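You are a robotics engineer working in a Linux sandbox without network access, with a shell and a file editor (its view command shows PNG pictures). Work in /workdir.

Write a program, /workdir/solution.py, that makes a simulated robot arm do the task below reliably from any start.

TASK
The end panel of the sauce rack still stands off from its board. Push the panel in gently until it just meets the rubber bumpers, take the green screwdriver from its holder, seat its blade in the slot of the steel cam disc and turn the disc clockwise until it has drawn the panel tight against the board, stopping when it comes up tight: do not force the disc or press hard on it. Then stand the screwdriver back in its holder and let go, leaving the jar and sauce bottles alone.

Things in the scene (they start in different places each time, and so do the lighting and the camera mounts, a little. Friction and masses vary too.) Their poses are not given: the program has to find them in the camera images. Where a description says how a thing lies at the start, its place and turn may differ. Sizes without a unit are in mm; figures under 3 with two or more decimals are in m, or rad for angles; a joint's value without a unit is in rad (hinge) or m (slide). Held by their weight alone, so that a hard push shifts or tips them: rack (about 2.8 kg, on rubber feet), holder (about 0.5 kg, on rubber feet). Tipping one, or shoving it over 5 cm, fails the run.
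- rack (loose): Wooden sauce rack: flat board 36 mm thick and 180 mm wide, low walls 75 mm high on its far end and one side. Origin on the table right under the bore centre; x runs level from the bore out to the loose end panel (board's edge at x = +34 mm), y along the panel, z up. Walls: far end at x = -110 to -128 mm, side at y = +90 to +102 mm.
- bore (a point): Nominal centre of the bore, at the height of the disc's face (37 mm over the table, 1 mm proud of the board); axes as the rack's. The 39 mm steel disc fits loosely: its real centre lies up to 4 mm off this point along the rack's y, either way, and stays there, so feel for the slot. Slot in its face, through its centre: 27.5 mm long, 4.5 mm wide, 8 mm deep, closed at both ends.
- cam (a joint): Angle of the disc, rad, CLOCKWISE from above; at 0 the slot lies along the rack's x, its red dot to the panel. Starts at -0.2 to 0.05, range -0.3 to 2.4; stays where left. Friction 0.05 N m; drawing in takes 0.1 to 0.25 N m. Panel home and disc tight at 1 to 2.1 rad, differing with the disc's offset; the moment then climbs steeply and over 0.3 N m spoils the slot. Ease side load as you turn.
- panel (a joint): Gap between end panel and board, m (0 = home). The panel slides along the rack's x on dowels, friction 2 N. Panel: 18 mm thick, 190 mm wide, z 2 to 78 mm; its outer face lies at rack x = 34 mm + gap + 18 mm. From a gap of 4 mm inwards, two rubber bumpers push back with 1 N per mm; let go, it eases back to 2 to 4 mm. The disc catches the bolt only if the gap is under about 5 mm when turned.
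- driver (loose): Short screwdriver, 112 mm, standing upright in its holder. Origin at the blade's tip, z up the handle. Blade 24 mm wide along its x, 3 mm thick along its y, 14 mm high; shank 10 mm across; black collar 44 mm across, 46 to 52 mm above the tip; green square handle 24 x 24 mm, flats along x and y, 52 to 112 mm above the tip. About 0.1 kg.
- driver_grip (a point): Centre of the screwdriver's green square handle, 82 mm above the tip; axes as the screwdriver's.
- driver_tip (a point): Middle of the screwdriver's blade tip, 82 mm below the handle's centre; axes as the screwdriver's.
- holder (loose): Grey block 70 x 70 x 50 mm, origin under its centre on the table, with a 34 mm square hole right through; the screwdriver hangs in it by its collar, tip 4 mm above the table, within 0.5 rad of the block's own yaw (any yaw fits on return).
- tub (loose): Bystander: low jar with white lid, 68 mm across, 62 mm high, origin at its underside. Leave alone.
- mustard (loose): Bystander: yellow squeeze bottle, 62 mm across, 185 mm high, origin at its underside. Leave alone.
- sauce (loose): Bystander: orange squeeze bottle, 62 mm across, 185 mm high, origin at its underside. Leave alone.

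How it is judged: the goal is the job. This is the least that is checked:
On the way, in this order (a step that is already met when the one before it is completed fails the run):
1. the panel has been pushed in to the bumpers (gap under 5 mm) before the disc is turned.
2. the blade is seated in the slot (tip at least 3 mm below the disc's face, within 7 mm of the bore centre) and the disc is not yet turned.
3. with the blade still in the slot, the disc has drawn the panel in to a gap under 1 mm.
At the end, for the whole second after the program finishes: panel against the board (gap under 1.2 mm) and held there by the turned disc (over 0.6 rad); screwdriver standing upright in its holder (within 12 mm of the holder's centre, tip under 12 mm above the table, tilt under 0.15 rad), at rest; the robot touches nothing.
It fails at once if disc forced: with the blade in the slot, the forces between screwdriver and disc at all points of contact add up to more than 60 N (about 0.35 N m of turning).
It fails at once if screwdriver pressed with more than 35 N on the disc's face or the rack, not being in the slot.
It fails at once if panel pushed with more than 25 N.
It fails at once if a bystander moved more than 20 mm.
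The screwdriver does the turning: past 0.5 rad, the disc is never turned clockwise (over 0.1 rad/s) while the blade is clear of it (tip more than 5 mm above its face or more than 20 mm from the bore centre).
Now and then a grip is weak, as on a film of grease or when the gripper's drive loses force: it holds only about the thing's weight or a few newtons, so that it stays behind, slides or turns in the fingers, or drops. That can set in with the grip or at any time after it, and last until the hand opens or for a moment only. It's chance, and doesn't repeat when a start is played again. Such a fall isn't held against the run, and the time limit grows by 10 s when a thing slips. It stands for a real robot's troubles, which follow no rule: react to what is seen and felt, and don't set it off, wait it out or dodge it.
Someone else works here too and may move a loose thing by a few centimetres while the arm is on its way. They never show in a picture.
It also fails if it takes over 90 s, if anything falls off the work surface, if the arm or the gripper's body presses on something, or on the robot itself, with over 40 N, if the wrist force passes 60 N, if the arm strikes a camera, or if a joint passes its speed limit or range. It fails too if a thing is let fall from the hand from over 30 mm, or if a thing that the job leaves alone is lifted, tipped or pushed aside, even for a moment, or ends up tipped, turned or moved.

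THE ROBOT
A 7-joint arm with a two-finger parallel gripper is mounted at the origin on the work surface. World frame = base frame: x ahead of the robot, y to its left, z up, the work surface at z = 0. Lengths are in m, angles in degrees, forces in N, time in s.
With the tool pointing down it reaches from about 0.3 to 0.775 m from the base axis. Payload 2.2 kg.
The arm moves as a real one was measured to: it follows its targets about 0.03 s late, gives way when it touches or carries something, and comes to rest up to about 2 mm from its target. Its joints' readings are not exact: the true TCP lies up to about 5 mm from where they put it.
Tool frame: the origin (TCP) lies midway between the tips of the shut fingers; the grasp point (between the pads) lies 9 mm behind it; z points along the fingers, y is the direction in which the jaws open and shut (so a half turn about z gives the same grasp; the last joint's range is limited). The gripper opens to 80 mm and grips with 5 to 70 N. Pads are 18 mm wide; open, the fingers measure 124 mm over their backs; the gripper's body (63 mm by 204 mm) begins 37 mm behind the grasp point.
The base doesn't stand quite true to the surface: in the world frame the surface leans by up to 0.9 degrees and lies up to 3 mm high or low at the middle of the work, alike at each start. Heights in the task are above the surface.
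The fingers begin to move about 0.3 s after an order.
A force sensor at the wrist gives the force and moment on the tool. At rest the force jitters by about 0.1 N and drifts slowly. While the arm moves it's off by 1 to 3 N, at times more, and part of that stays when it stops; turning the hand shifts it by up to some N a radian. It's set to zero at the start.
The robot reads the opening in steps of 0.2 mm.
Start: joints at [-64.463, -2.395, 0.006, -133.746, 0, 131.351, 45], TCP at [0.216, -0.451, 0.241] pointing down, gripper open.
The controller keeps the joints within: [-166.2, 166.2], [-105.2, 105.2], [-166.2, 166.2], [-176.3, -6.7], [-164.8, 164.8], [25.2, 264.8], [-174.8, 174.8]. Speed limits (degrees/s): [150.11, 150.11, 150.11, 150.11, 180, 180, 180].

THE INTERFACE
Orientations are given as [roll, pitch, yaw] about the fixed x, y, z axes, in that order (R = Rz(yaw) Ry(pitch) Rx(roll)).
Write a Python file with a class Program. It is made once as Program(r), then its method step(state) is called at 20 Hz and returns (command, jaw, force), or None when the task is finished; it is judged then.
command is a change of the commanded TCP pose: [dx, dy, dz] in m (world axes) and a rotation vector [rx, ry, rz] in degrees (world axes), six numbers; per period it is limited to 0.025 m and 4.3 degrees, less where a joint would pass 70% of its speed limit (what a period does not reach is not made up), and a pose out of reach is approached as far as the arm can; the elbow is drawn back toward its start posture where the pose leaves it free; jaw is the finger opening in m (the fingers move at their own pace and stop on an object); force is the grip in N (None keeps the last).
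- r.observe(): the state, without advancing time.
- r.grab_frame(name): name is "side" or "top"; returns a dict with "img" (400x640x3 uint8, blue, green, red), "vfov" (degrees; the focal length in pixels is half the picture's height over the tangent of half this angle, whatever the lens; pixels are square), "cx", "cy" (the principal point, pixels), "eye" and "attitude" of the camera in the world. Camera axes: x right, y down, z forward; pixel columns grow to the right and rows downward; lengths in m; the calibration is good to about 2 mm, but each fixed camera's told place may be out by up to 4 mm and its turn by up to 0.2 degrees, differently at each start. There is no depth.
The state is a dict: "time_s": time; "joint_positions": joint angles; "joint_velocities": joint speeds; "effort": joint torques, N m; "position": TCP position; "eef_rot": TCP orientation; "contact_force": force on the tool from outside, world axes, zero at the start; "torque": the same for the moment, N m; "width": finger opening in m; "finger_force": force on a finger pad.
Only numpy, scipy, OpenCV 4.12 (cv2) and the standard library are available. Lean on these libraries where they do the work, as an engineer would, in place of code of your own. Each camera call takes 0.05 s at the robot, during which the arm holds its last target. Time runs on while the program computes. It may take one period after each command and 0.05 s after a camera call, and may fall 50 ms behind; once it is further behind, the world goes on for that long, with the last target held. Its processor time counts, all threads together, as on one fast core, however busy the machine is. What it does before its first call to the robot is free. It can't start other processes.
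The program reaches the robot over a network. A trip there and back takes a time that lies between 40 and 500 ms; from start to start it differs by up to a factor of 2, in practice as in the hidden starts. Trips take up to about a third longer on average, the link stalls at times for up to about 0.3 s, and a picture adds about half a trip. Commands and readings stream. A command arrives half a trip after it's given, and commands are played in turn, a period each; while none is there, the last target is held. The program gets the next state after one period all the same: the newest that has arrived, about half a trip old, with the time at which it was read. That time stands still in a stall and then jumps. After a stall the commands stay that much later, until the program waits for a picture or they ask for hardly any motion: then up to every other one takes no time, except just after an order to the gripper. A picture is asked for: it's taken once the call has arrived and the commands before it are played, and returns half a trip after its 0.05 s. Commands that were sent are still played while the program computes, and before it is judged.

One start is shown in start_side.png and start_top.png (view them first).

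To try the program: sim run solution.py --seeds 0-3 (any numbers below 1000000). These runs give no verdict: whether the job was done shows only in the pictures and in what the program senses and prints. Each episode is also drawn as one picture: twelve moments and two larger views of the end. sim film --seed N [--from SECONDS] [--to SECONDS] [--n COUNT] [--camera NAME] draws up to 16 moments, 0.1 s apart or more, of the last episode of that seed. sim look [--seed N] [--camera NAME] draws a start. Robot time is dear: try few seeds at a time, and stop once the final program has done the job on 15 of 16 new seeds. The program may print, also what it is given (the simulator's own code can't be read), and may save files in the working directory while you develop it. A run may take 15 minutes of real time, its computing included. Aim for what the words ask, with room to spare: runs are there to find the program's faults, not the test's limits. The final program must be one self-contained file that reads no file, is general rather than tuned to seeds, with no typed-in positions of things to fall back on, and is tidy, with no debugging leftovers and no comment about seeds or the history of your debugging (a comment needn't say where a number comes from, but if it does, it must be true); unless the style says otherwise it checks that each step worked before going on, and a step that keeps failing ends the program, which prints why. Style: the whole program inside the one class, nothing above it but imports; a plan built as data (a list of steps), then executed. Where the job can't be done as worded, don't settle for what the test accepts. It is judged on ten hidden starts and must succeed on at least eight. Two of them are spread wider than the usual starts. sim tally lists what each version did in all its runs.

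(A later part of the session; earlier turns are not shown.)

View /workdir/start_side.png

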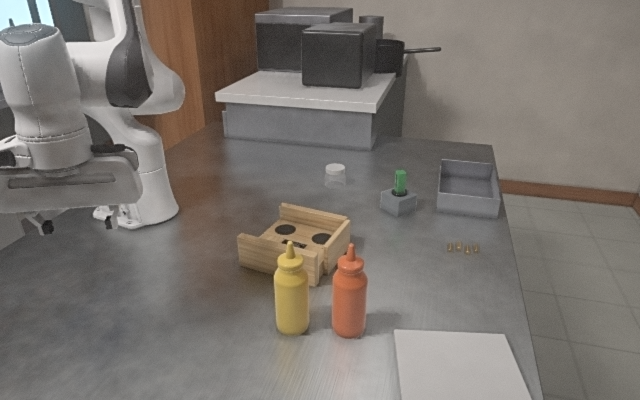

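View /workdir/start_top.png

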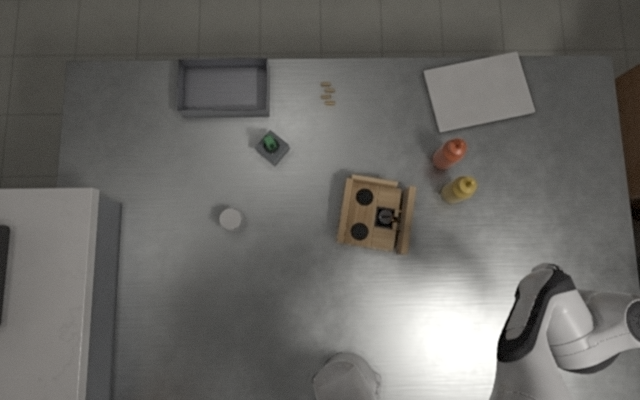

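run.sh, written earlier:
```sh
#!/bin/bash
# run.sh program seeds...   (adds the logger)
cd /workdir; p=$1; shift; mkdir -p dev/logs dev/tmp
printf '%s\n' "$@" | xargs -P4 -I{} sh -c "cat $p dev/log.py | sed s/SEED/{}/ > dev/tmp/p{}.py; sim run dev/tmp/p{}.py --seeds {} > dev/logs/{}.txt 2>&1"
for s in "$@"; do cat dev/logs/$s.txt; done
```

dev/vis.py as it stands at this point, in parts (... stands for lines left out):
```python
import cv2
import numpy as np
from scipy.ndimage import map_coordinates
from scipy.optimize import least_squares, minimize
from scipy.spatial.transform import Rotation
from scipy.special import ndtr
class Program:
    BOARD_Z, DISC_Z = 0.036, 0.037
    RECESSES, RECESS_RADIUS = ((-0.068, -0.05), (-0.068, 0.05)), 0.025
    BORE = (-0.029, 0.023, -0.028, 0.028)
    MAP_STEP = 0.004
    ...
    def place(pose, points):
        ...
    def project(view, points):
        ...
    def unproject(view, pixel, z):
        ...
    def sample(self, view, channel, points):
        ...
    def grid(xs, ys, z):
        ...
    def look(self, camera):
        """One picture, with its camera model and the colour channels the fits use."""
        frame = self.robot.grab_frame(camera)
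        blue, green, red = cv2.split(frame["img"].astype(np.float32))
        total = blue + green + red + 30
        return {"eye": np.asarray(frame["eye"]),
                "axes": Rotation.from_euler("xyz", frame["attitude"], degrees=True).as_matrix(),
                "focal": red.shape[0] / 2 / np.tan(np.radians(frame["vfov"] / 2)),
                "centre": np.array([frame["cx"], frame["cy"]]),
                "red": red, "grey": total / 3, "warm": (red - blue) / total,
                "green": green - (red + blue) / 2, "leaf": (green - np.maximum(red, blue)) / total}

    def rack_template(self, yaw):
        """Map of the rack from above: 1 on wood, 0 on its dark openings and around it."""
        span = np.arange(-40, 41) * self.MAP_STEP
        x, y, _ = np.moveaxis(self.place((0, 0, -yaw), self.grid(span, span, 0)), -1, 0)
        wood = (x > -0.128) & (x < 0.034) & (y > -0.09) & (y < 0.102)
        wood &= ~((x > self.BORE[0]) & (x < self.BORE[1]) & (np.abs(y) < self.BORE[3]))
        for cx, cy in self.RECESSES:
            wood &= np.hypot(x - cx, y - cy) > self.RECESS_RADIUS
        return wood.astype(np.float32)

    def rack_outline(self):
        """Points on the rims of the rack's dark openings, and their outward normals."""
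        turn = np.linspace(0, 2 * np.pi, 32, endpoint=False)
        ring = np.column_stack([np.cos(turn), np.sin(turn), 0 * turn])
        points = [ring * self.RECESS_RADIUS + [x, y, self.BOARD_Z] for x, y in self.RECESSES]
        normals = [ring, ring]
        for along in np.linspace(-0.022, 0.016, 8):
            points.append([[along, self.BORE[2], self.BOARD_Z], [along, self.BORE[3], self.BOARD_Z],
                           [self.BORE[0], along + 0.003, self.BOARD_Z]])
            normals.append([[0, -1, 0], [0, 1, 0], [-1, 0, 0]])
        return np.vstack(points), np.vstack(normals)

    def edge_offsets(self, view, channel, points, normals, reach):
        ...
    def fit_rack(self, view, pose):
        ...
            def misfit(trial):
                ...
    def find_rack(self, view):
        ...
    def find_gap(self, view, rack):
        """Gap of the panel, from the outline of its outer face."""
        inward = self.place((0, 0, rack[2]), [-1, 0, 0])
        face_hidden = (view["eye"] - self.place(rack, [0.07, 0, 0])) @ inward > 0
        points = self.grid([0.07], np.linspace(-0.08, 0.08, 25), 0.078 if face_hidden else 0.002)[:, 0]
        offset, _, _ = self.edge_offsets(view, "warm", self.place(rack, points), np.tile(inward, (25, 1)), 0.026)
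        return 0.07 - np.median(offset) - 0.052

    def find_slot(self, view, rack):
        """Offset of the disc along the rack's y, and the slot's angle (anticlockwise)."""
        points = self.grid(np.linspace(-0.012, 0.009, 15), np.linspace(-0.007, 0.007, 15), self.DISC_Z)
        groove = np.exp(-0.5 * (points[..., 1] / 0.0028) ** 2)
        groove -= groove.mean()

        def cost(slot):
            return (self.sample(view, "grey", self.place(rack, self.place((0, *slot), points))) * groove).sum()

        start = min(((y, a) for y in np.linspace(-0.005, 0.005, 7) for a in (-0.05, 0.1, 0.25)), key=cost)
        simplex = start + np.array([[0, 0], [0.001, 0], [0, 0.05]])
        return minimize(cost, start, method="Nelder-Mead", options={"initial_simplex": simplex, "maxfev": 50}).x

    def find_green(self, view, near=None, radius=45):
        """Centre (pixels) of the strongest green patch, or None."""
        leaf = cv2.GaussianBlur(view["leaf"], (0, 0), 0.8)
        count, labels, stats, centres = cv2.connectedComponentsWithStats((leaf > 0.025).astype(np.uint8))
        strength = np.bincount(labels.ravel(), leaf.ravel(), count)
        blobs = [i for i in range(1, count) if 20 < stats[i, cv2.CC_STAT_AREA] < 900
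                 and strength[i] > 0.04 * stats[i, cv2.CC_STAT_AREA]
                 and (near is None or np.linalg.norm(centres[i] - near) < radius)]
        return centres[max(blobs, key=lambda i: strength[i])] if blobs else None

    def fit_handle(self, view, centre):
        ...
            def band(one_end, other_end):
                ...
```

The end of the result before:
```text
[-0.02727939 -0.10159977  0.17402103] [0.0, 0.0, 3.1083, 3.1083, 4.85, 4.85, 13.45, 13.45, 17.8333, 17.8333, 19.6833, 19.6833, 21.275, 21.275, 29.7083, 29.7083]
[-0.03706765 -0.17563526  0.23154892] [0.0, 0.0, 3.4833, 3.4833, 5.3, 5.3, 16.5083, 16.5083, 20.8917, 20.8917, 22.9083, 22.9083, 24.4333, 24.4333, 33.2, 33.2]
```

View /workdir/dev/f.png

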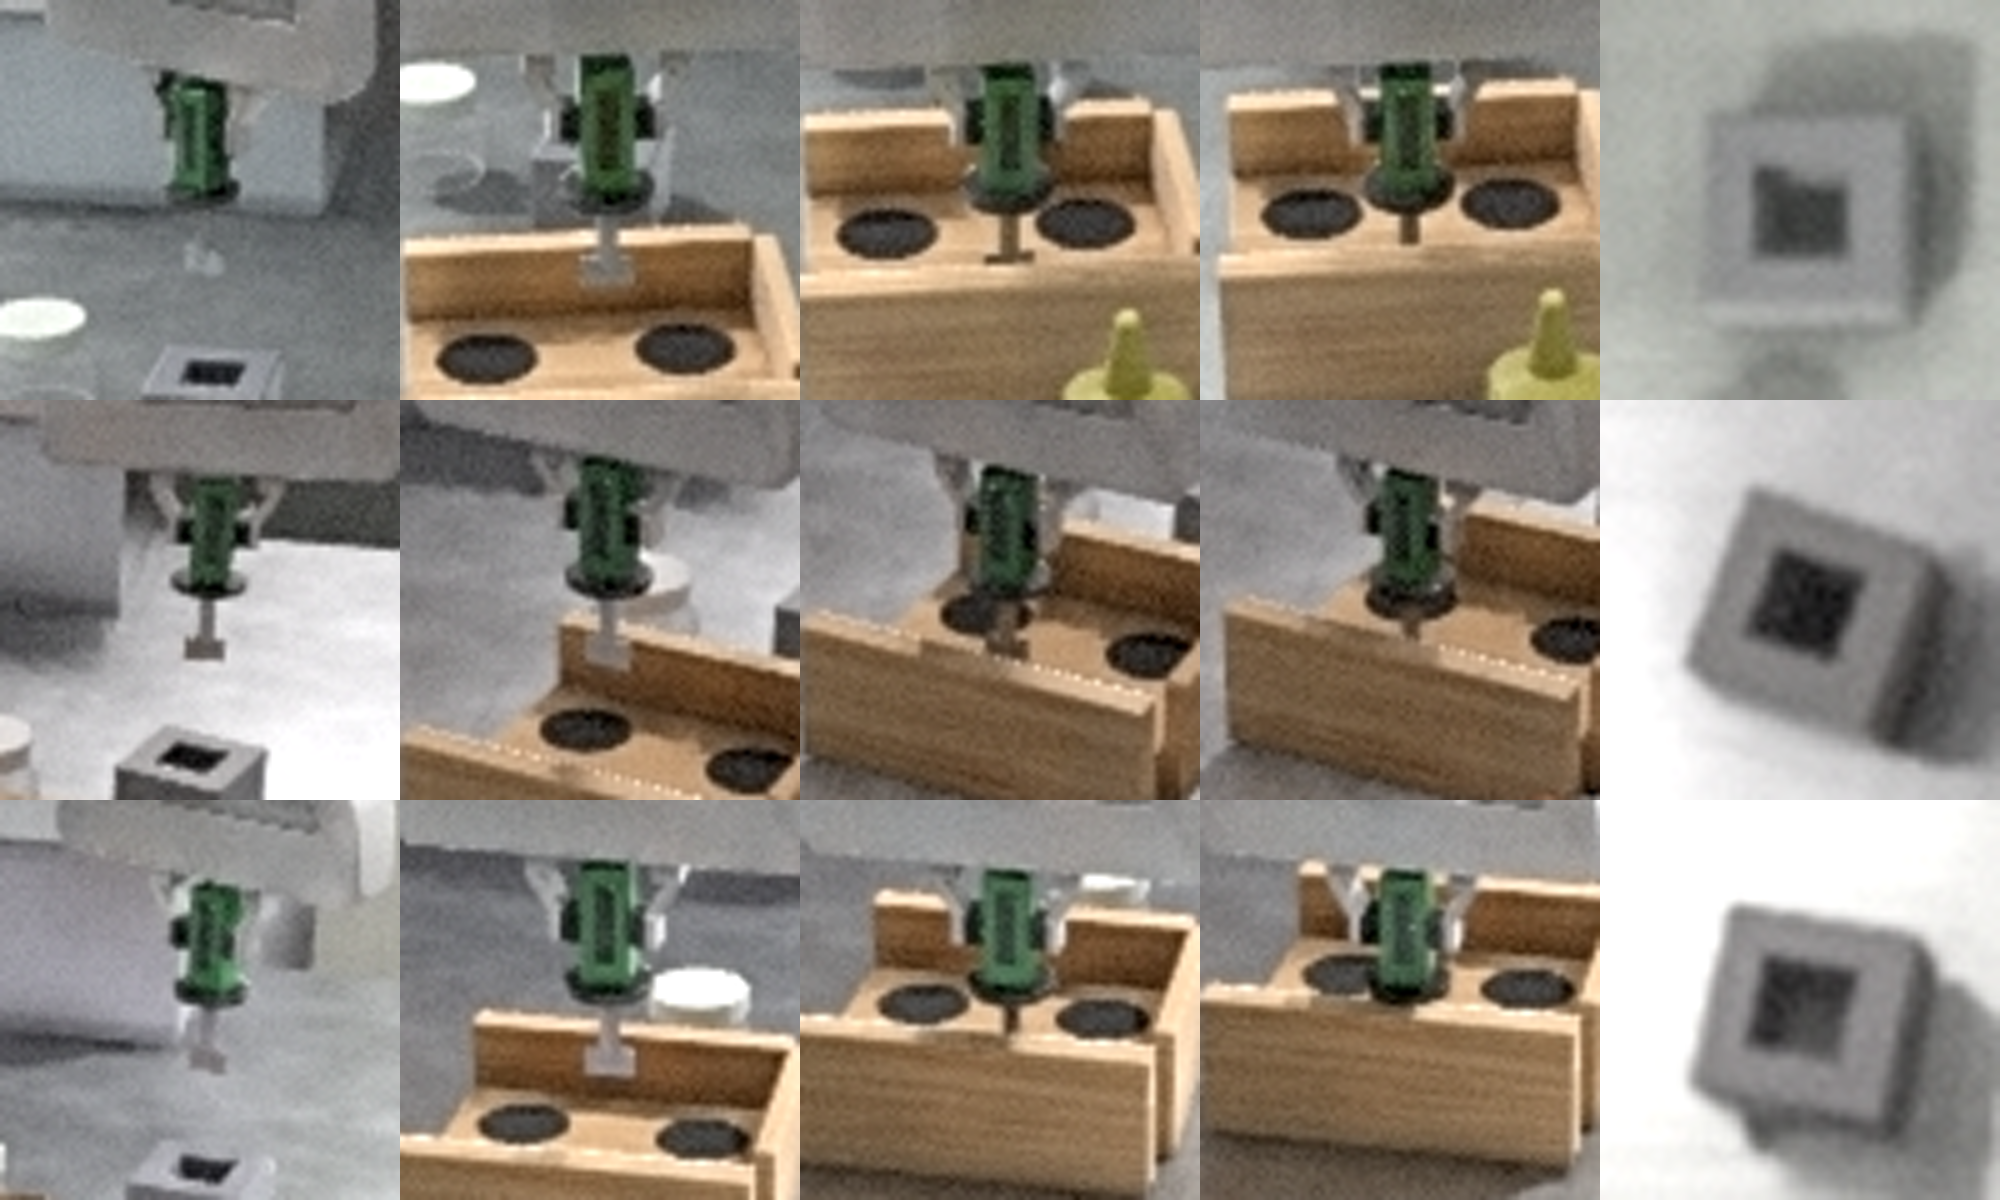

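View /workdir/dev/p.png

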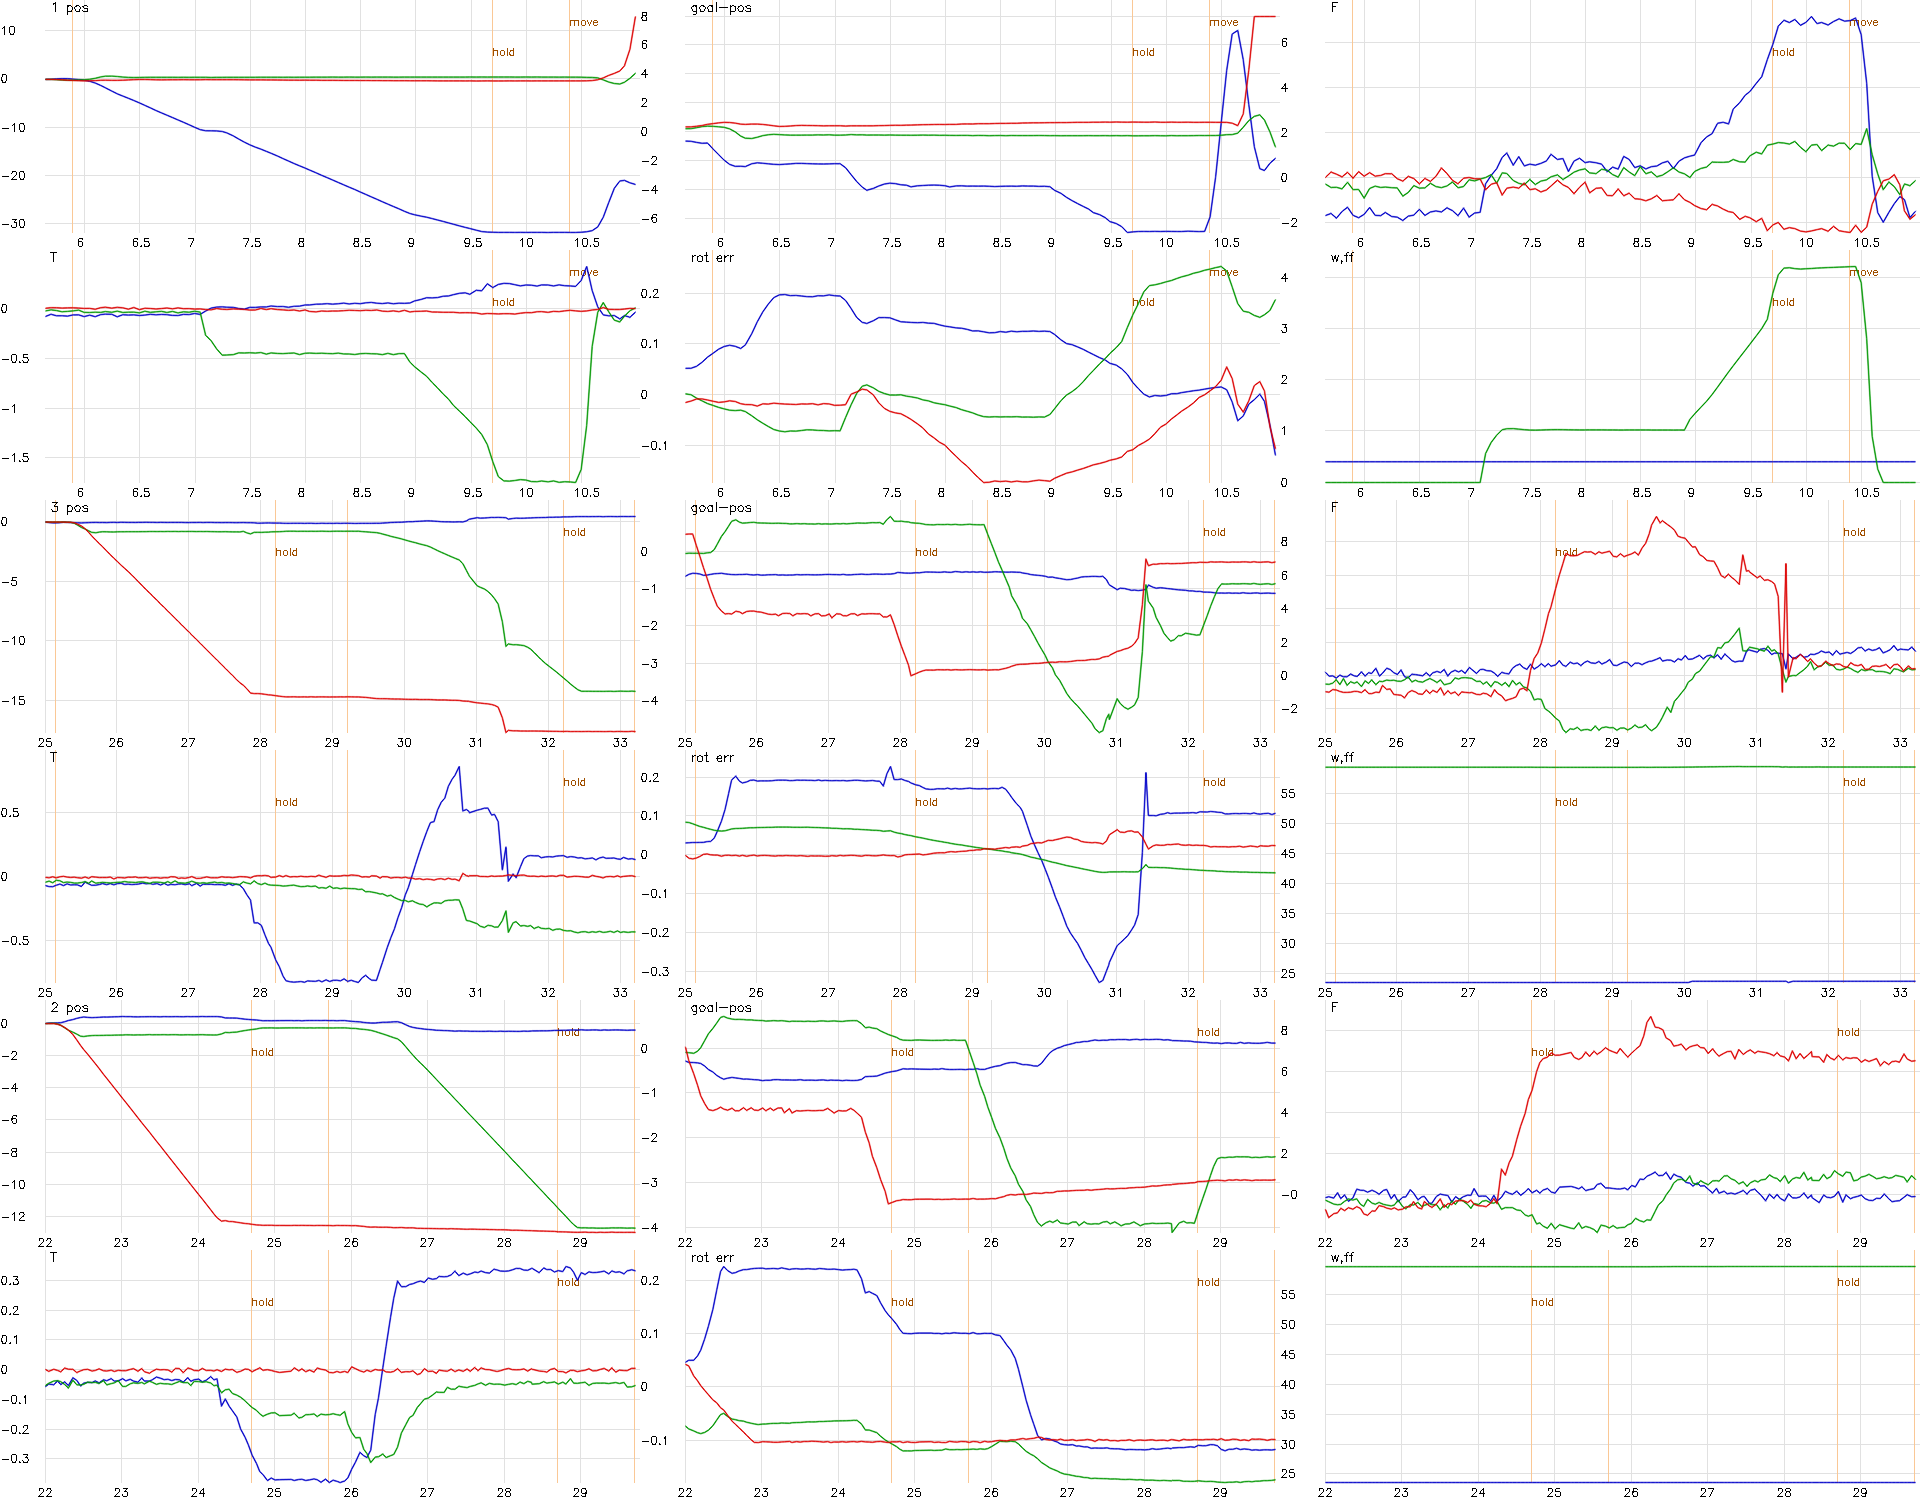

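```bash
cd /workdir; cat > solution.py <<'E'
import cv2
import numpy as np
from scipy.ndimage import map_coordinates
from scipy.optimize import least_squares, minimize
from scipy.spatial.transform import Rotation
from scipy.special import ndtr


class Program:
    """Push the rack's panel to its bumpers, tighten the cam with the screwdriver, put the tool back.

    Lengths are in m and angles in rad. A pose on the table is (x, y, yaw). Every action is a
    generator that yields one robot command per period and raises Setback if its check fails.
    """

    # Each step: its name, the method that does it, and how often it may fail.
    PLAN = [
        ("find the rack", "survey", 3),
        ("push the panel", "push_panel", 3),
        ("take the screwdriver", "take_driver", 5),
        ("seat the blade", "seat_blade", 4),
        ("tighten the cam", "tighten", 4),
        ("return the screwdriver", "return_driver", 5),
        ("inspect the result", "inspect", 2),
    ]

    PERIOD = 0.05
    UP = np.array([0.0, 0.0, 1.0])

    # The rack, in its own frame.
    BOARD_Z, DISC_Z, PANEL_TOP = 0.036, 0.037, 0.078
    PANEL_FACE, BUMPER_GAP = 0.052, 0.004
    RECESSES, RECESS_RADIUS = ((-0.068, -0.05), (-0.068, 0.05)), 0.025
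    BORE = (-0.029, 0.023, 0.028)  # least x, greatest x, half width
    MAP_STEP = 0.004

    # The screwdriver and its holder.
    HOLDER_TOP, HOLE_HALF = 0.050, 0.017
    HANDLE_Z, HANDLE_WIDTH, BLADE_HALF = 0.086, 0.024, 0.012
    GRASP_Z, TIP_REACH = 0.079, 0.075  # TCP height at the grasp, and from the TCP to the blade's tip

    # The hand.
    SENSOR_TO_TCP = 0.22
    GRIP, OPEN = 60.0, 0.06
    PUSH_Z, PUSH_LEAN, PUSH_REACH = 0.062, 0.2, 0.0135  # PUSH_REACH: from the TCP to the touched face
    CLEAR_Z, CARRY_Z = 0.25, 0.185  # TCP heights that clear the bottles, and the blade the rack

    # Seating and turning.
    BLADE_TILT, PRESS = 0.18, 4.0
    TIGHT_MOMENT = 0.27

    class Setback(Exception):
        """A failed check. The plan goes on at the method named by `resume`, or repeats the step."""

        def __init__(self, reason, resume=None):
            super().__init__(reason)
            self.resume = resume

    # ---------------------------------------------------------------- executive

    def __init__(self, robot):
        cv2.setNumThreads(1)
        self.rack_templates = [(yaw, self.rack_template(yaw)) for yaw in np.radians(np.arange(-180, 180, 10))]
        self.robot = robot
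        self.state = robot.observe()
        self.goal, self.goal_turn = self.tcp, self.turn
        self.jaw = self.OPEN
        self.holding = False
        self.tight = False
        self.job = self.run()

    def step(self, state):
        self.state = state
        return next(self.job, None)

    def run(self):
        methods = [method for _, method, _ in self.PLAN]
        failures = dict.fromkeys(methods, 0)
        index = 0
        while index < len(self.PLAN):
            name, method, allowed = self.PLAN[index]
            try:
                yield from getattr(self, method)()
                index += 1
            except self.Setback as setback:
                self.report(f"{name}: {setback}")
                failures[method] += 1
                if failures[method] >= allowed:
                    self.report(f"giving up: could not {name}")
                    return
                index = methods.index(setback.resume or method)
        self.report("done")

    def report(self, text):
        print(f"[{self.state['time_s']:5.1f} s] {text}")

    # -------------------------------------------------------------------- steps

    def survey(self):
        """Find the rack, the panel's gap and the slot while the arm is out of the picture."""
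        yield from self.hold(self.PERIOD)
        tops = [self.look("top") for _ in range(3)]
        self.rack, seen = self.find_rack(tops[0])
        if seen < 0.6:
            raise self.Setback("the rack is not visible from above")
        self.gap = np.mean([self.find_gap(top, self.rack) for top in tops])
        self.slot_y, slot_turn = np.mean([self.find_slot(top, self.rack) for top in tops], axis=0)
        self.slot_turn = np.clip(slot_turn, -0.03, 0.18)
        self.rack_aside, seen = self.track_rack(self.look("side"), self.rack)
        if seen < 0.25:
            raise self.Setback("the rack is not visible from the side")
        self.report(f"rack {self.rack.round(3)}, gap {self.gap * 1000:.0f} mm, slot {self.slot_y*1e3:.1f} {np.degrees(slot_turn):.1f}")

    def push_panel(self):
        """Push with the shut fingers, leaning away from the bottles, until the bumpers are felt."""
        def stand_off(z):
            return self.place(self.rack, [self.PANEL_FACE + self.gap + self.PUSH_REACH + 0.014, 0, z])

        def leaning():
            return self.pointing_down(self.rack[2] + np.pi, self.PUSH_LEAN)

        self.jaw = 0.0
        yield from self.travel(stand_off(0.125), leaning(), self.CLEAR_Z)
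        self.follow_rack(self.look("side"))
        yield from self.move(stand_off(self.PANEL_TOP + 0.012), leaning())
        yield from self.tare()
        if (yield from self.probe(self.goal[2] - self.PUSH_Z, 0.03)):
            yield from self.move(self.goal + 0.04 * self.UP)
            raise self.Setback("the fingers came down on something")

        outward = self.heading(self.rack[2])
        yield from self.tare()
        start, sliding = self.tcp, []
        while True:
            travelled, push = (start - self.tcp) @ outward, self.side_load(-0.012) @ outward
            if push > 1.2:
                sliding.append((travelled, push))
            friction = np.median([force for _, force in sliding]) if len(sliding) > 5 else 3.0
            if push > min(friction, 4.0) + 0.8 or travelled > self.gap + 0.04:
                break
            near = sliding and travelled - sliding[0][0] > self.gap - self.BUMPER_GAP - 0.005
            yield self.command(self.goal - outward * self.PERIOD * (0.005 if near else 0.012) * self.keeping_up(0.008))
        bumpers = self.tcp @ outward + (push - friction) / 1000
        yield from self.move(self.goal + 0.012 * outward)
        yield from self.move(self.goal + 0.04 * self.UP)
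        slid = sliding[-1][0] - sliding[0][0] if sliding else 0.0
        self.gap = max(self.gap - slid, self.BUMPER_GAP)
        if push < 1.2 or self.gap > self.BUMPER_GAP + 0.004:
            raise self.Setback("the panel did not reach the bumpers")
        seen = self.place(self.rack, [self.PANEL_FACE + self.BUMPER_GAP + self.PUSH_REACH, 0, 0]) @ outward
        self.hand_eye = (bumpers - seen) * outward
        self.report(f"panel pushed in {slid * 1000:.0f} mm to the bumpers; he {(bumpers - seen)*1e3:.1f} fr {friction:.2f}")

    def take_driver(self):
        """Grip the handle on its striped flats, which lie parallel to the blade, and lift it out."""
        self.holding = False
        self.jaw = self.OPEN
        pixel = self.find_green(top := self.look("top"))
        if pixel is None:
            yield from self.stand_aside()
            raise self.Setback("the screwdriver is not visible from above")
        seen = self.unproject(top, pixel, self.HANDLE_Z)
        pixel = self.find_green(side := self.look("side"), self.project(side, seen), 15)
        if pixel is None:
            yield from self.stand_aside()
            raise self.Setback("the screwdriver is not visible from the side")
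        stripe, aside = self.fit_handle(side, self.unproject(side, pixel, self.HANDLE_Z))
        across = self.across(side, seen)
        grasp = seen + self.hand_eye
        grasp += 0.5 * ((aside - grasp) @ across) * across
        grasp[2] = self.GRASP_Z
        yaw = self.wrap(stripe + np.pi / 2, 0.5, np.pi)

        yield from self.travel(grasp + 0.06 * self.UP, self.pointing_down(yaw), 0.17)
        again = self.find_green(self.look("side"), pixel)
        if again is None or np.linalg.norm(again - pixel) > 1.8:
            yield from self.stand_aside()
            raise self.Setback("the screwdriver was moved")
        yield from self.move(grasp, speed=0.1)
        if not (yield from self.close_on_handle()):
            yield from self.release()
            yield from self.stand_aside()
            raise self.Setback("no firm grip on the handle")
        self.holding = True
        self.home, self.home_yaw, self.home_seen = self.goal.copy(), yaw, seen
        self.report(f"took {seen.round(4)} yaw {np.degrees(yaw):.0f} w {self.state['width']*1e3:.1f}")
        yield from self.move([*self.goal[:2], self.CARRY_Z])

    def seat_blade(self):
        """Feel for the slot with one corner of the tilted blade, slide it in and stand it upright."""
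        slot = yield from self.sight_slot()
        yaw = self.rack[2] + self.slot_turn + np.pi
        along, across = self.heading(yaw), self.heading(yaw + np.pi / 2)
        corner = np.array([self.BLADE_HALF, 0, self.TIP_REACH])
        tilted = self.pointing_down(yaw, self.BLADE_TILT)
        landing = slot + 0.003 * along - 0.0035 * across
        yield from self.move(landing + 0.012 * self.UP - tilted.apply(corner), tilted)
        yield from self.tare()
        if not (yield from self.probe(0.026, 0.01)):
            raise self.Setback("no contact with the disc")
        face = self.point(corner)[2]
        self.report(f"face {face*1e3:.1f}")

        caught = False
        for end in (0.004, -0.008, 0.009):
            way = np.sign(end - (self.point(corner) - slot) @ across) * across
            while not caught and (slot + end * across - self.point(corner)) @ way > 0:
                yield self.comply(corner, slide=0.004 * way)
                caught = self.side_load(self.TIP_REACH) @ way < -(2.0 + 0.3 * max(self.load[2], 0))
        self.report(f"caught {caught} at {(self.point(corner) - slot) @ across*1e3:.1f} depth {(face-self.point(corner)[2])*1e3:.1f}")
        if not caught:
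            raise self.Setback("the slot was not felt")

        for _ in range(140):
            blocked = self.side_load(self.TIP_REACH) @ along < -2.5
            if face - self.point(corner)[2] > 0.006 or blocked:
                break
            yield self.comply(corner, slide=0.005 * along, free_yaw=True)
        self.report(f"slid {blocked} to {(self.point(corner) - slot) @ along*1e3:.1f} depth {(face-self.point(corner)[2])*1e3:.1f}")
        for _ in range(25):
            yield self.comply(corner, swing=-self.BLADE_TILT / (25 * self.PERIOD) * across, free_yaw=True)
        for _ in range(10):
            yield self.comply(corner, free_yaw=True)
        depth = face - self.point(corner)[2]
        self.report(f"blade seated {depth * 1000:.1f} mm deep; {((self.point([0,0,self.TIP_REACH]) - slot)@np.c_[along,across]*1e3).round(1)} yaw {np.degrees(self.wrap(self.yaw-yaw)):.1f}")
        if depth < 0.0045:
            raise self.Setback("the blade did not go down into the slot")
        self.tip = np.array([np.clip((slot - self.tcp) @ along, -0.006, 0.006), 0, self.TIP_REACH])
        self.cam_zero = self.rack[2] + np.pi

    def tighten(self):
        """Turn clockwise, yielding sideways, until the moment climbs."""
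        while True:
            angle, moment = self.wrap(self.cam_zero - self.yaw, 1.0), self.moment[2]
            if moment > self.TIGHT_MOMENT or angle > 2.3:
                break
            lead = self.wrap(self.yaw - self.goal_turn.as_euler("xyz")[2])
            rate = 0.3 if angle < 0.8 else 0.1
            yield self.comply(self.tip, swing=-rate * (lead < rate * 0.4 + 0.02) * self.UP, press=2.0)
        self.report(f"tight at {angle:.2f} rad, {moment:.2f} N m")
        yield from self.hold(0.5)
        self.tight = True
        for _ in range(15):
            yield self.comply(self.tip, press=0.0, free_yaw=True)

    def return_driver(self):
        """Stand the screwdriver in the holder's hole and let go."""
        yield from self.move([*self.goal[:2], self.CARRY_Z])
        self.look("top"); self.look("side")
        yield from self.travel(self.home + 0.062 * self.UP, self.pointing_down(self.home_yaw), self.CARRY_Z)
        self.look("side")
        yield from self.tare()
        yield from self.probe(0.075, 0.02)
        self.report(f"down at {(self.tcp-self.home).round(4)}")
        self.holding = False
        yield from self.release()

    def inspect(self):
        yield from self.stand_aside()
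        top = self.look("top"); self.look("side")
        rack, seen = self.find_rack(top)
        self.report(f"gap {self.find_gap(top, rack)*1e3:.1f} seen {seen:.2f} slot {rack-self.rack}")

    # ----------------------------------------------------------- parts of steps

    def follow_rack(self, side):
        """Update the rack's pose if the side camera shows that it has been moved."""
        pose, seen = self.track_rack(side, self.rack_aside)
        shift = pose - self.rack_aside
        if seen > 0.25 and (np.linalg.norm(shift[:2]) > 0.004 or abs(shift[2]) > 0.04):
            self.report(f"the rack has moved {np.linalg.norm(shift[:2]) * 1000:.0f} mm {shift.round(3)}")
            self.rack, self.rack_aside = self.rack + shift, pose

    def sight_slot(self):
        """Hover over the disc and return the slot's centre as the arm's own readings would put it.

        The push fixed it along the rack; seeing handle and rack in one picture fixes it sideways.
        """
        bore = self.place(self.rack, [0, 0, 0]) + self.hand_eye
        toward = self.side_eye - bore
        facing = self.pointing_down(np.arctan2(toward[1], toward[0]) + np.pi)
        yield from self.travel(bore + 0.165 * self.UP, facing, self.CARRY_Z)
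        yield from self.hold(0.2)
        side = self.look("side")
        yield from self.hold(0.1)
        self.follow_rack(side)
        handle = self.point([0, 0, -0.003])
        pixel = self.find_green(side, self.project(side, handle), 20)
        if pixel is None:
            raise self.Setback("the screwdriver is not in the hand", "take_driver")
        sideways = self.across(side, handle)
        side_error = (handle - self.unproject(side, pixel, handle[2])) @ sideways
        between = [self.RECESSES[0][0], 0, 0]
        offset = (self.place(self.rack_aside, between) - self.place(self.rack, between)) @ sideways + side_error
        outward = self.heading(self.rack[2])
        offset = np.linalg.solve([outward, sideways, self.UP], [self.hand_eye @ outward, offset, 0])
        self.report(f"offset {offset.round(4)} side_error {side_error*1e3:.1f} px {(pixel-self.project(side,handle)).round(1)}")
        return self.place(self.rack, [0, self.slot_y, self.DISC_Z]) + offset

    def close_on_handle(self):
        """Shut the fingers; true if they then sit firmly on two flats of the handle."""
        self.jaw = 0.0
        firm = 0
        for _ in range(40):
            yield self.command()
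            firm = firm + 1 if self.firm else 0
            if firm >= 6:
                return True
        self.report(f"w {self.state['width']} f {self.state['finger_force']}")
        return False

    def release(self):
        """Open the fingers and rise clear of the handle."""
        self.jaw = self.OPEN
        for _ in range(40):
            if self.state["width"] > 0.045:
                break
            yield self.command()
        yield from self.move(self.goal + 0.07 * self.UP)

    def stand_aside(self):
        """Hold the hand high beyond the panel, where it hides neither rack nor holder."""
        bearing = np.arctan2(self.rack[1], self.rack[0]) - 0.6
        yield from self.travel(0.45 * self.heading(bearing) + 0.3 * self.UP, self.goal_turn, 0.28)

    # ------------------------------------------------------------------ sensing

    @property
    def tcp(self):
        return np.array(self.state["position"])

    @property
    def turn(self):
        return Rotation.from_euler("xyz", self.state["eef_rot"], degrees=True)

    @property
    def yaw(self):
        return np.radians(self.state["eef_rot"][2])

    @property
    def load(self):
        return self.state["contact_force"] - self.zero_load

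    @property
    def moment(self):
        return self.state["torque"] - self.zero_moment

    @property
    def firm(self):
        return self.state["finger_force"] > self.GRIP / 2 and abs(self.state["width"] - self.HANDLE_WIDTH) < 0.001

    def point(self, offset):
        """Where a point given in the tool frame is now."""
        return self.tcp + self.turn.apply(offset)

    def side_load(self, reach):
        """Force across the tool at `reach` beyond the TCP, from the moment, which is the steadier signal."""
        return np.cross(self.moment, self.turn.apply(self.UP)) / (self.SENSOR_TO_TCP + reach)

    def tare(self):
        """Come to rest, then zero the wrist sensor and note how far the arm rests from its target."""
        yield from self.settle()
        readings = []
        for _ in range(4):
            yield self.command()
            readings.append((self.state["contact_force"], self.state["torque"]))
        self.zero_load, self.zero_moment = np.mean(readings, axis=0)
        self.rest_error = self.goal - self.tcp

    def keeping_up(self, lead):
        """Whether the last known TCP is within `lead` of its target, which bounds any overshoot."""
        return np.linalg.norm(self.goal - self.tcp - self.rest_error) < lead

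    # ------------------------------------------------------------------- motion

    def command(self, position=None, turn=None):
        """The robot command that takes the target to a new pose in one period."""
        position = self.goal if position is None else np.array(position)
        turn = self.goal_turn if turn is None else turn
        change = np.append(position - self.goal, (turn * self.goal_turn.inv()).as_rotvec(degrees=True))
        self.goal, self.goal_turn = position, turn
        return change, self.jaw, self.GRIP

    def hold(self, seconds):
        for _ in range(round(seconds / self.PERIOD)):
            yield self.command()

    def settle(self):
        """Wait until fresh readings show the arm at rest near its target."""
        for _ in range(30):
            before = self.state
            yield self.command()
            if (self.state["time_s"] > before["time_s"] and np.linalg.norm(self.tcp - before["position"]) < 0.0002
                    and np.linalg.norm(self.goal - self.tcp) < 0.005):
                return

    def glide(self, path, turn, seconds):
        """Follow path(share) with a smooth start and stop; the hand's yaw keeps within the wrist's range."""
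        start, end = self.goal_turn.as_euler("xyz"), turn.as_euler("xyz")
        start[2], end[2] = self.wrap(start[2], 0.8), self.wrap(end[2], 0.8)
        swing = np.append(self.wrap(end[:2] - start[:2]), end[2] - start[2])
        count = int(np.ceil(max(seconds, 1.15 * np.linalg.norm(swing), 0.1) / self.PERIOD))
        for share in (1 - np.cos(np.pi * np.arange(1, count + 1) / count)) / 2:
            yield self.command(path(share), Rotation.from_euler("xyz", start + share * swing))

    def move(self, position, turn=None, speed=0.3):
        """Move in a straight line."""
        start, span = self.goal, position - self.goal
        distance = np.linalg.norm(span)
        seconds = max(np.pi / 2 * distance / speed, 2.2 * distance ** 0.5)
        yield from self.glide(lambda share: start + share * span, self.goal_turn if turn is None else turn, seconds)

    def travel(self, position, turn, height):
        """Go up to a safe height, across, and down to a pose."""
        if self.goal[2] < height - 0.015:
            yield from self.move([*self.goal[:2], height])
        yield from self.move([*position[:2], max(height, position[2])], turn, speed=0.35)
        if position[2] < height:
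            yield from self.move(position)

    def probe(self, distance, speed):
        """Go down by up to `distance`; true if contact stopped the hand."""
        floor = self.goal[2] - distance
        for _ in range(200):
            if self.load[2] > 3.0:
                return True
            if self.goal[2] <= floor and self.tcp[2] + self.rest_error[2] < floor + 0.0015:
                return False
            drop = min(speed * self.PERIOD, self.goal[2] - floor) * self.keeping_up(0.004)
            yield self.command(self.goal - max(drop, 0) * self.UP)
        return False

    def comply(self, pivot, slide=np.zeros(3), swing=np.zeros(3), press=PRESS, free_yaw=False):
        """One period in contact: slide and swing about a tool point, pressing down and yielding sideways."""
        side = self.side_load(self.TIP_REACH) * [1, 1, 0]
        if slide.any():
            side -= (side @ slide) * slide / (slide @ slide)
        velocity = slide + np.clip(0.0012 * side, -0.005, 0.005) + 0.0006 * (self.load[2] - press) * self.UP
        if free_yaw:
            swing = swing + np.clip(1.0 * (self.moment @ self.turn.apply(-self.UP)), -0.1, 0.1) * self.UP
        turn = Rotation.from_rotvec(swing * self.PERIOD) * self.goal_turn
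        return self.command(self.goal + velocity * self.PERIOD + self.goal_turn.apply(pivot) - turn.apply(pivot), turn)

    # ----------------------------------------------------------------- geometry

    @staticmethod
    def wrap(angle, middle=0.0, period=2 * np.pi):
        return (angle - middle + period / 2) % period - period / 2 + middle

    @staticmethod
    def heading(yaw):
        return np.array([np.cos(yaw), np.sin(yaw), 0.0])

    @staticmethod
    def pointing_down(yaw, lean=0.0):
        """Hand orientation, with the wrist leaning toward the tool's x."""
        return Rotation.from_euler("xyz", [np.pi, lean, yaw])

    @staticmethod
    def place(pose, points):
        """World coordinates of points given in the frame of a pose."""
        c, s = np.cos(pose[2]), np.sin(pose[2])
        return np.asarray(points) @ np.array([[c, s, 0], [-s, c, 0], [0, 0, 1]]) + [pose[0], pose[1], 0]

    @staticmethod
    def grid(xs, ys, z):
        x, y = np.meshgrid(xs, ys)
        return np.stack([x, y, np.full_like(x, z)], axis=-1)

    @staticmethod
    def project(view, points):
        local = (np.asarray(points) - view["eye"]) @ view["axes"]
        return local[..., :2] / local[..., 2:] * view["focal"] + view["centre"]

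    @staticmethod
    def unproject(view, pixel, z):
        ray = view["axes"] @ np.append((pixel - view["centre"]) / view["focal"], 1)
        return view["eye"] + ray * (z - view["eye"][2]) / ray[2]

    def across(self, view, point):
        """The level direction square to a camera's line of sight to a point."""
        toward = view["eye"] - point
        return self.heading(np.arctan2(toward[1], toward[0]) + np.pi / 2)

    # --------------------------------------------------------------- perception

    def look(self, camera):
        """One picture, with its camera model and the colour channels the fits use."""
        frame = self.robot.grab_frame(camera)
        if camera == "side":
            self.side_eye = np.asarray(frame["eye"])
        blue, green, red = cv2.split(frame["img"].astype(np.float32))
        total = blue + green + red + 30
        return {"eye": np.asarray(frame["eye"]),
                "axes": Rotation.from_euler("xyz", frame["attitude"], degrees=True).as_matrix(),
                "focal": red.shape[0] / 2 / np.tan(np.radians(frame["vfov"] / 2)),
                "centre": np.array([frame["cx"], frame["cy"]]),
                "red": red, "grey": total / 3, "warm": (red - blue) / total,
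                "green": green - (red + blue) / 2, "leaf": (green - np.maximum(red, blue)) / total}

    def sample(self, view, channel, points):
        pixels = self.project(view, points)
        return map_coordinates(view[channel], [pixels[..., 1], pixels[..., 0]], order=1, mode="nearest")

    def edge_offsets(self, view, channel, points, normals, reach):
        """Distance along each normal to a channel's steepest rise, and its values before and after."""
        steps = np.arange(-reach - 0.003, reach + 0.0031, 0.0005)
        profile = self.sample(view, channel, points[:, None] + steps[:, None] * normals[:, None])
        low, high = profile[:, :-12], profile[:, 12:]
        rows, best = np.arange(len(points)), (high - low).argmax(axis=1)
        return steps[6:-6][best], low[rows, best], high[rows, best]

    def search_rims(self, view, rims, pose, turns):
        """The pose within 6 cm of a guess that best puts dark inside the rims and light outside."""
        points, normals = rims
        span = np.arange(-0.06, 0.061, 0.004)
        shifts = self.grid(span, span, 0).reshape(-1, 1, 3)
        matches = []
        for turn in turns:
            trial = pose + [0, 0, turn]
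            outer, inner = (self.sample(view, "red", self.place(trial, (points + side * normals)[::2]) + shifts) + 10
                            for side in (0.005, -0.005))
            score = np.clip(np.log(outer / inner), -0.3, 0.3).mean(axis=1)
            matches.append((score.max(), *(trial + shifts[score.argmax(), 0])))
        return np.array(max(matches)[1:])

    def fit_rims(self, view, rims, pose):
        """Refine a pose on the rims of dark openings; also the share of the rims really seen."""
        points, normals = rims
        for reach in (0.008, 0.004, 0.003):
            world, outward = self.place(pose, points), self.place((0, 0, pose[2]), normals)
            offset, low, high = self.edge_offsets(view, "red", world, outward, reach)
            found, good = world + offset[:, None] * outward, high > 1.15 * low + 2
            if good.sum() < 10:
                return pose, 0.0

            def misfit(trial):
                return ((self.place(trial, points) - found) * outward).sum(axis=1)[good]

            pose = least_squares(misfit, pose, loss="cauchy", f_scale=reach / 4, x_scale=[1, 1, 15]).x
        return pose, (np.abs(misfit(pose)) < 0.0015).sum() / len(points)

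    def rack_rims(self, with_bore):
        """Points on the rims of the rack's dark openings, and their outward normals."""
        ring = np.array([self.heading(turn) for turn in np.linspace(0, 2 * np.pi, 32, endpoint=False)])
        points = [ring * self.RECESS_RADIUS + [x, y, 0] for x, y in self.RECESSES]
        normals = [ring, ring]
        for along in np.linspace(-0.022, 0.016, 8 if with_bore else 0):
            points.append([[along, -self.BORE[2], 0], [along, self.BORE[2], 0], [self.BORE[0], along + 0.003, 0]])
            normals.append([[0, -1, 0], [0, 1, 0], [-1, 0, 0]])
        return np.vstack(points) + self.BOARD_Z * self.UP, np.vstack(normals)

    def rack_template(self, yaw):
        """Map of the rack from above: 1 on wood, 0 on its dark openings and around it."""
        span = np.arange(-40, 41) * self.MAP_STEP
        x, y, _ = np.moveaxis(self.place((0, 0, -yaw), self.grid(span, span, 0)), -1, 0)
        wood = (x > -0.128) & (x < 0.034) & (y > -0.09) & (y < 0.102)
        wood &= ~((x > self.BORE[0]) & (x < self.BORE[1]) & (np.abs(y) < self.BORE[2]))
        for centre_x, centre_y in self.RECESSES:
            wood &= np.hypot(x - centre_x, y - centre_y) > self.RECESS_RADIUS
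        return wood.astype(np.float32)

    def find_rack(self, top):
        """Search the whole work area for the rack."""
        xs, ys = np.arange(0.1, 0.95, self.MAP_STEP), np.arange(-0.5, 0.6, self.MAP_STEP)
        wood = np.clip(self.sample(top, "warm", self.grid(xs, ys, self.BOARD_Z)), 0.03, 0.13)
        matches = []
        for yaw, template in self.rack_templates:
            _, score, _, (col, row) = cv2.minMaxLoc(cv2.matchTemplate(wood, template, cv2.TM_CCOEFF))
            matches.append((score, xs[col + 40], ys[row + 40], yaw))
        fits = [self.fit_rims(top, self.rack_rims(True), np.array(match[1:])) for match in sorted(matches)[-3:]]
        return max(fits, key=lambda fit: fit[1])

    def track_rack(self, side, pose):
        """Find the rack's two recesses near a known pose."""
        rims = self.rack_rims(False)
        return self.fit_rims(side, rims, self.search_rims(side, rims, pose, np.linspace(-0.24, 0.24, 5)))

    def find_gap(self, top, rack):
        """Gap of the panel, from the outline of its outer face."""
        inward, guess = -self.heading(rack[2]), 0.07
        face_hidden = (top["eye"] - self.place(rack, [guess, 0, 0])) @ inward > 0
        points = self.grid([guess], np.linspace(-0.08, 0.08, 25), self.PANEL_TOP if face_hidden else 0.002)[:, 0]
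        offset, _, _ = self.edge_offsets(top, "warm", self.place(rack, points), np.tile(inward, (25, 1)), 0.026)
        return guess - np.median(offset) - self.PANEL_FACE

    def find_slot(self, top, rack):
        """Offset of the disc along the rack's y, and the slot's angle (anticlockwise)."""
        points = self.grid(np.linspace(-0.012, 0.009, 15), np.linspace(-0.007, 0.007, 15), self.DISC_Z)
        groove = np.exp(-0.5 * (points[..., 1] / 0.0028) ** 2)
        groove -= groove.mean()

        def cost(slot):
            return (self.sample(top, "grey", self.place(rack, self.place((0, *slot), points))) * groove).sum()

        start = min(((y, turn) for y in np.linspace(-0.005, 0.005, 7) for turn in (-0.05, 0.1, 0.25)), key=cost)
        simplex = start + np.array([[0, 0], [0.001, 0], [0, 0.05]])
        return minimize(cost, start, method="Nelder-Mead", options={"initial_simplex": simplex, "maxfev": 50}).x

    def find_green(self, view, near=None, radius=45):
        """Centre (pixels) of the strongest green patch, or None."""
        leaf = cv2.GaussianBlur(view["leaf"], (0, 0), 0.8)
        count, labels, stats, centres = cv2.connectedComponentsWithStats((leaf > 0.025).astype(np.uint8))
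        strength, area = np.bincount(labels.ravel(), leaf.ravel(), count), stats[:, cv2.CC_STAT_AREA]
        blobs = [i for i in range(1, count) if 20 < area[i] < 900 and strength[i] > 0.04 * area[i]
                 and (near is None or np.linalg.norm(centres[i] - near) < radius)]
        return centres[max(blobs, key=lambda i: strength[i])] if blobs else None

    def fit_handle(self, side, centre):
        """Direction in which the upright handle's stripe faces, and `centre` moved onto its axis.

        The profile across the handle (in mm) is matched with two shaded flats, one bearing the
        dark stripe, a glint on the rounded corner between them, and a graded background.
        """
        across = self.across(side, centre)
        u = np.arange(-24.0, 24.5)
        points = centre + u[:, None] / 1000 * across + np.linspace(-0.016, 0.012, 12)[:, None, None] * self.UP
        shift, turn = (values.reshape(-1, 1) for values in
                       np.meshgrid(np.arange(-4, 4.1, 0.5), np.radians(np.arange(-87.5, 90, 4))))
        sin, cos = np.sin(turn), np.cos(turn)
        outline = np.sign(sin) * (7.5 * (np.abs(sin) + cos) + 4.5)
        corner = np.sign(sin) * 11 * (np.abs(sin) - cos)
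        likely_shades = np.array([[0.5, -0.5, 0, 0, 0, 0], [-0.45, 0, 1, 0, 0, 0], [0, 0, 0, 0.5, 0, 0]]).T
        misfit = 0
        for channel, blur, weight in (("grey", 1.8, 1), ("green", 4.0, 8)):
            def band(one_end, other_end):
                return np.abs(ndtr((u - shift - one_end) / blur) - ndtr((u - shift - other_end) / blur))

            striped, plain = band(corner, outline), band(corner, -outline)
            behind = 1 - striped - plain
            shapes = np.stack([striped, plain, -band(12 * sin - 5 * cos, 12 * sin + 5 * cos),
                               band(corner - 1.5, corner + 1.5), behind, behind * u / 24], axis=1)
            shapes = np.concatenate([shapes, np.broadcast_to(likely_shades, (len(shapes), 6, 3))], axis=2)
            profile = np.append(self.sample(side, channel, points).mean(axis=0), np.zeros(3))
            shades = np.linalg.solve(shapes @ shapes.transpose(0, 2, 1), (shapes @ profile)[..., None])
            misfit += weight * (((shapes * shades).sum(axis=1) - profile) ** 2).sum(axis=1)
        best = (misfit * (1 + 0.3 * sin[:, 0] ** 4)).argmin()
        stripe = np.arctan2(across[1], across[0]) - np.pi / 2 + turn[best, 0]
        return stripe, centre + shift[best, 0] / 1000 * across
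E
dev/run.sh solution.py 0 1 2 3
```

```text
seed 0: ran (63.0 s)
  peaks (forces smoothed over 0.04 s; joint_speed as a share of its limit): {'wrist_N': 5.41, 'joint_speed': 0.6}
  printed:
    [  0.0 s] rack [ 0.5   -0.01  -1.862], gap 19 mm, slot 3.3 -3.3
    [ 11.1 s] panel pushed in 14 mm to the bumpers; he 1.9 fr 2.04
    [ 17.0 s] took [0.6    0.3989 0.086 ] yaw 54 w 24.0
    [ 20.5 s] offset [-0.004  -0.0007  0.    ] side_error 0.2 px [-0.1  0. ]
    [ 23.8 s] face 34.3
    [ 25.7 s] caught True at -0.5 depth 0.3
    [ 28.1 s] slid True to 9.1 depth 4.1
    [ 29.8 s] blade seated 4.6 mm deep; [-3.7 -2.9] yaw 2.6
    [ 45.0 s] tight at 2.07 rad, 0.28 N m
    [ 56.0 s] down at [-0.001  -0.0016 -0.0002]
    [ 61.2 s] gap 3.0 seen 0.94 slot [ 0.00020383 -0.00013857  0.00259037]
    [ 61.2 s] done
seed 0 drawn, picture: /workdir/pics/film_25_0.png
1 run
seed 1: ran (57.56 s)
  peaks (forces smoothed over 0.04 s; joint_speed as a share of its limit): {'wrist_N': 6.07, 'joint_speed': 0.59}
  printed:
    [  0.0 s] rack [ 0.54  -0.024 -1.304], gap 24 mm, slot -1.8 1.7
    [ 10.9 s] panel pushed in 18 mm to the bumpers; he 8.4 fr 1.84
    [ 13.3 s] take the screwdriver: the screwdriver is not visible from the side
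    [ 18.9 s] took [0.4879 0.2656 0.086 ] yaw -25 w 23.6
    [ 23.0 s] offset [ 0.0029 -0.0079  0.    ] side_error -2.1 px [1.  1.8]
    [ 25.6 s] face 36.3
    [ 27.2 s] caught True at -1.0 depth 0.2
    [ 29.8 s] slid True to 12.6 depth 3.6
    [ 31.6 s] blade seated 4.7 mm deep; [-0.1 -1.8] yaw 1.1
    [ 43.4 s] tight at 1.71 rad, 0.28 N m
    [ 51.4 s] down at [-0.0006 -0.0013 -0.0002]
    [ 56.0 s] gap 3.0 seen 0.99 slot [-5.27697385e-05  4.18090791e-05  2.11584305e-03]
    [ 56.0 s] done
seed 1 drawn, picture: /workdir/pics/film_28_1.png
1 run
seed 2: ran (59.08 s)
  peaks (forces smoothed over 0.04 s; joint_speed as a share of its limit): {'wrist_N': 5.79, 'joint_speed': 0.66}; upsets: ['rack was moved 19 mm at 4.1 s']
  printed:
    [  0.0 s] rack [ 0.491  0.069 -1.816], gap 27 mm, slot 1.5 4.6
    [  4.4 s] the rack has moved 18 mm [ 0.016 -0.008  0.003]
    [ 11.6 s] panel pushed in 20 mm to the bumpers; he 1.7 fr 2.00
    [ 16.8 s] took [0.5984 0.3123 0.086 ] yaw 6 w 23.6
    [ 20.4 s] offset [-0.0038 -0.0008  0.    ] side_error -1.8 px [0.7 0.4]
    [ 23.1 s] face 36.6
    [ 24.9 s] caught True at 0.6 depth 2.6
    [ 27.1 s] slid False to 10.8 depth 6.0
    [ 28.9 s] blade seated 7.5 mm deep; [-0.7 -1.1] yaw -0.9
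    [ 44.5 s] tight at 2.09 rad, 0.28 N m
    [ 52.7 s] down at [-0.0007 -0.0012 -0.0001]
    [ 57.4 s] gap 5.0 seen 0.88 slot [ 3.77413104e-04 -4.61832547e-04 -4.17566755e-07]
    [ 57.4 s] done
seed 2 drawn, picture: /workdir/pics/film_27_2.png
1 run
seed 3: ran (63.53 s)
  peaks (forces smoothed over 0.04 s; joint_speed as a share of its limit): {'wrist_N': 7.23, 'joint_speed': 0.53}; upsets: ['rack was moved 25 mm at 3.3 s']
  printed:
    [  0.0 s] rack [ 0.42   0.046 -1.516], gap 22 mm, slot 1.8 6.9
    [  4.8 s] the rack has moved 23 mm [-0.011  0.021  0.017]
    [ 12.4 s] panel pushed in 16 mm to the bumpers; he -3.3 fr 2.00
    [ 18.6 s] took [0.5597 0.312  0.086 ] yaw -25 w 23.8
    [ 22.9 s] offset [-0.0008  0.0033  0.    ] side_error -1.8 px [0.8 1.6]
    [ 25.9 s] face 33.0
    [ 27.7 s] caught True at 0.5 depth 0.0
    [ 30.3 s] slid True to 11.6 depth 4.0
    [ 32.1 s] blade seated 4.7 mm deep; [-0.8 -0.6] yaw -3.2
    [ 48.4 s] tight at 2.16 rad, 0.27 N m
    [ 57.1 s] down at [-0.0005 -0.0013 -0.0001]
    [ 61.7 s] gap 4.0 seen 0.92 slot [-0.00203742  0.00108178 -0.02305057]
    [ 61.7 s] done
seed 3 drawn, picture: /workdir/pics/film_26_3.png
1 run
```

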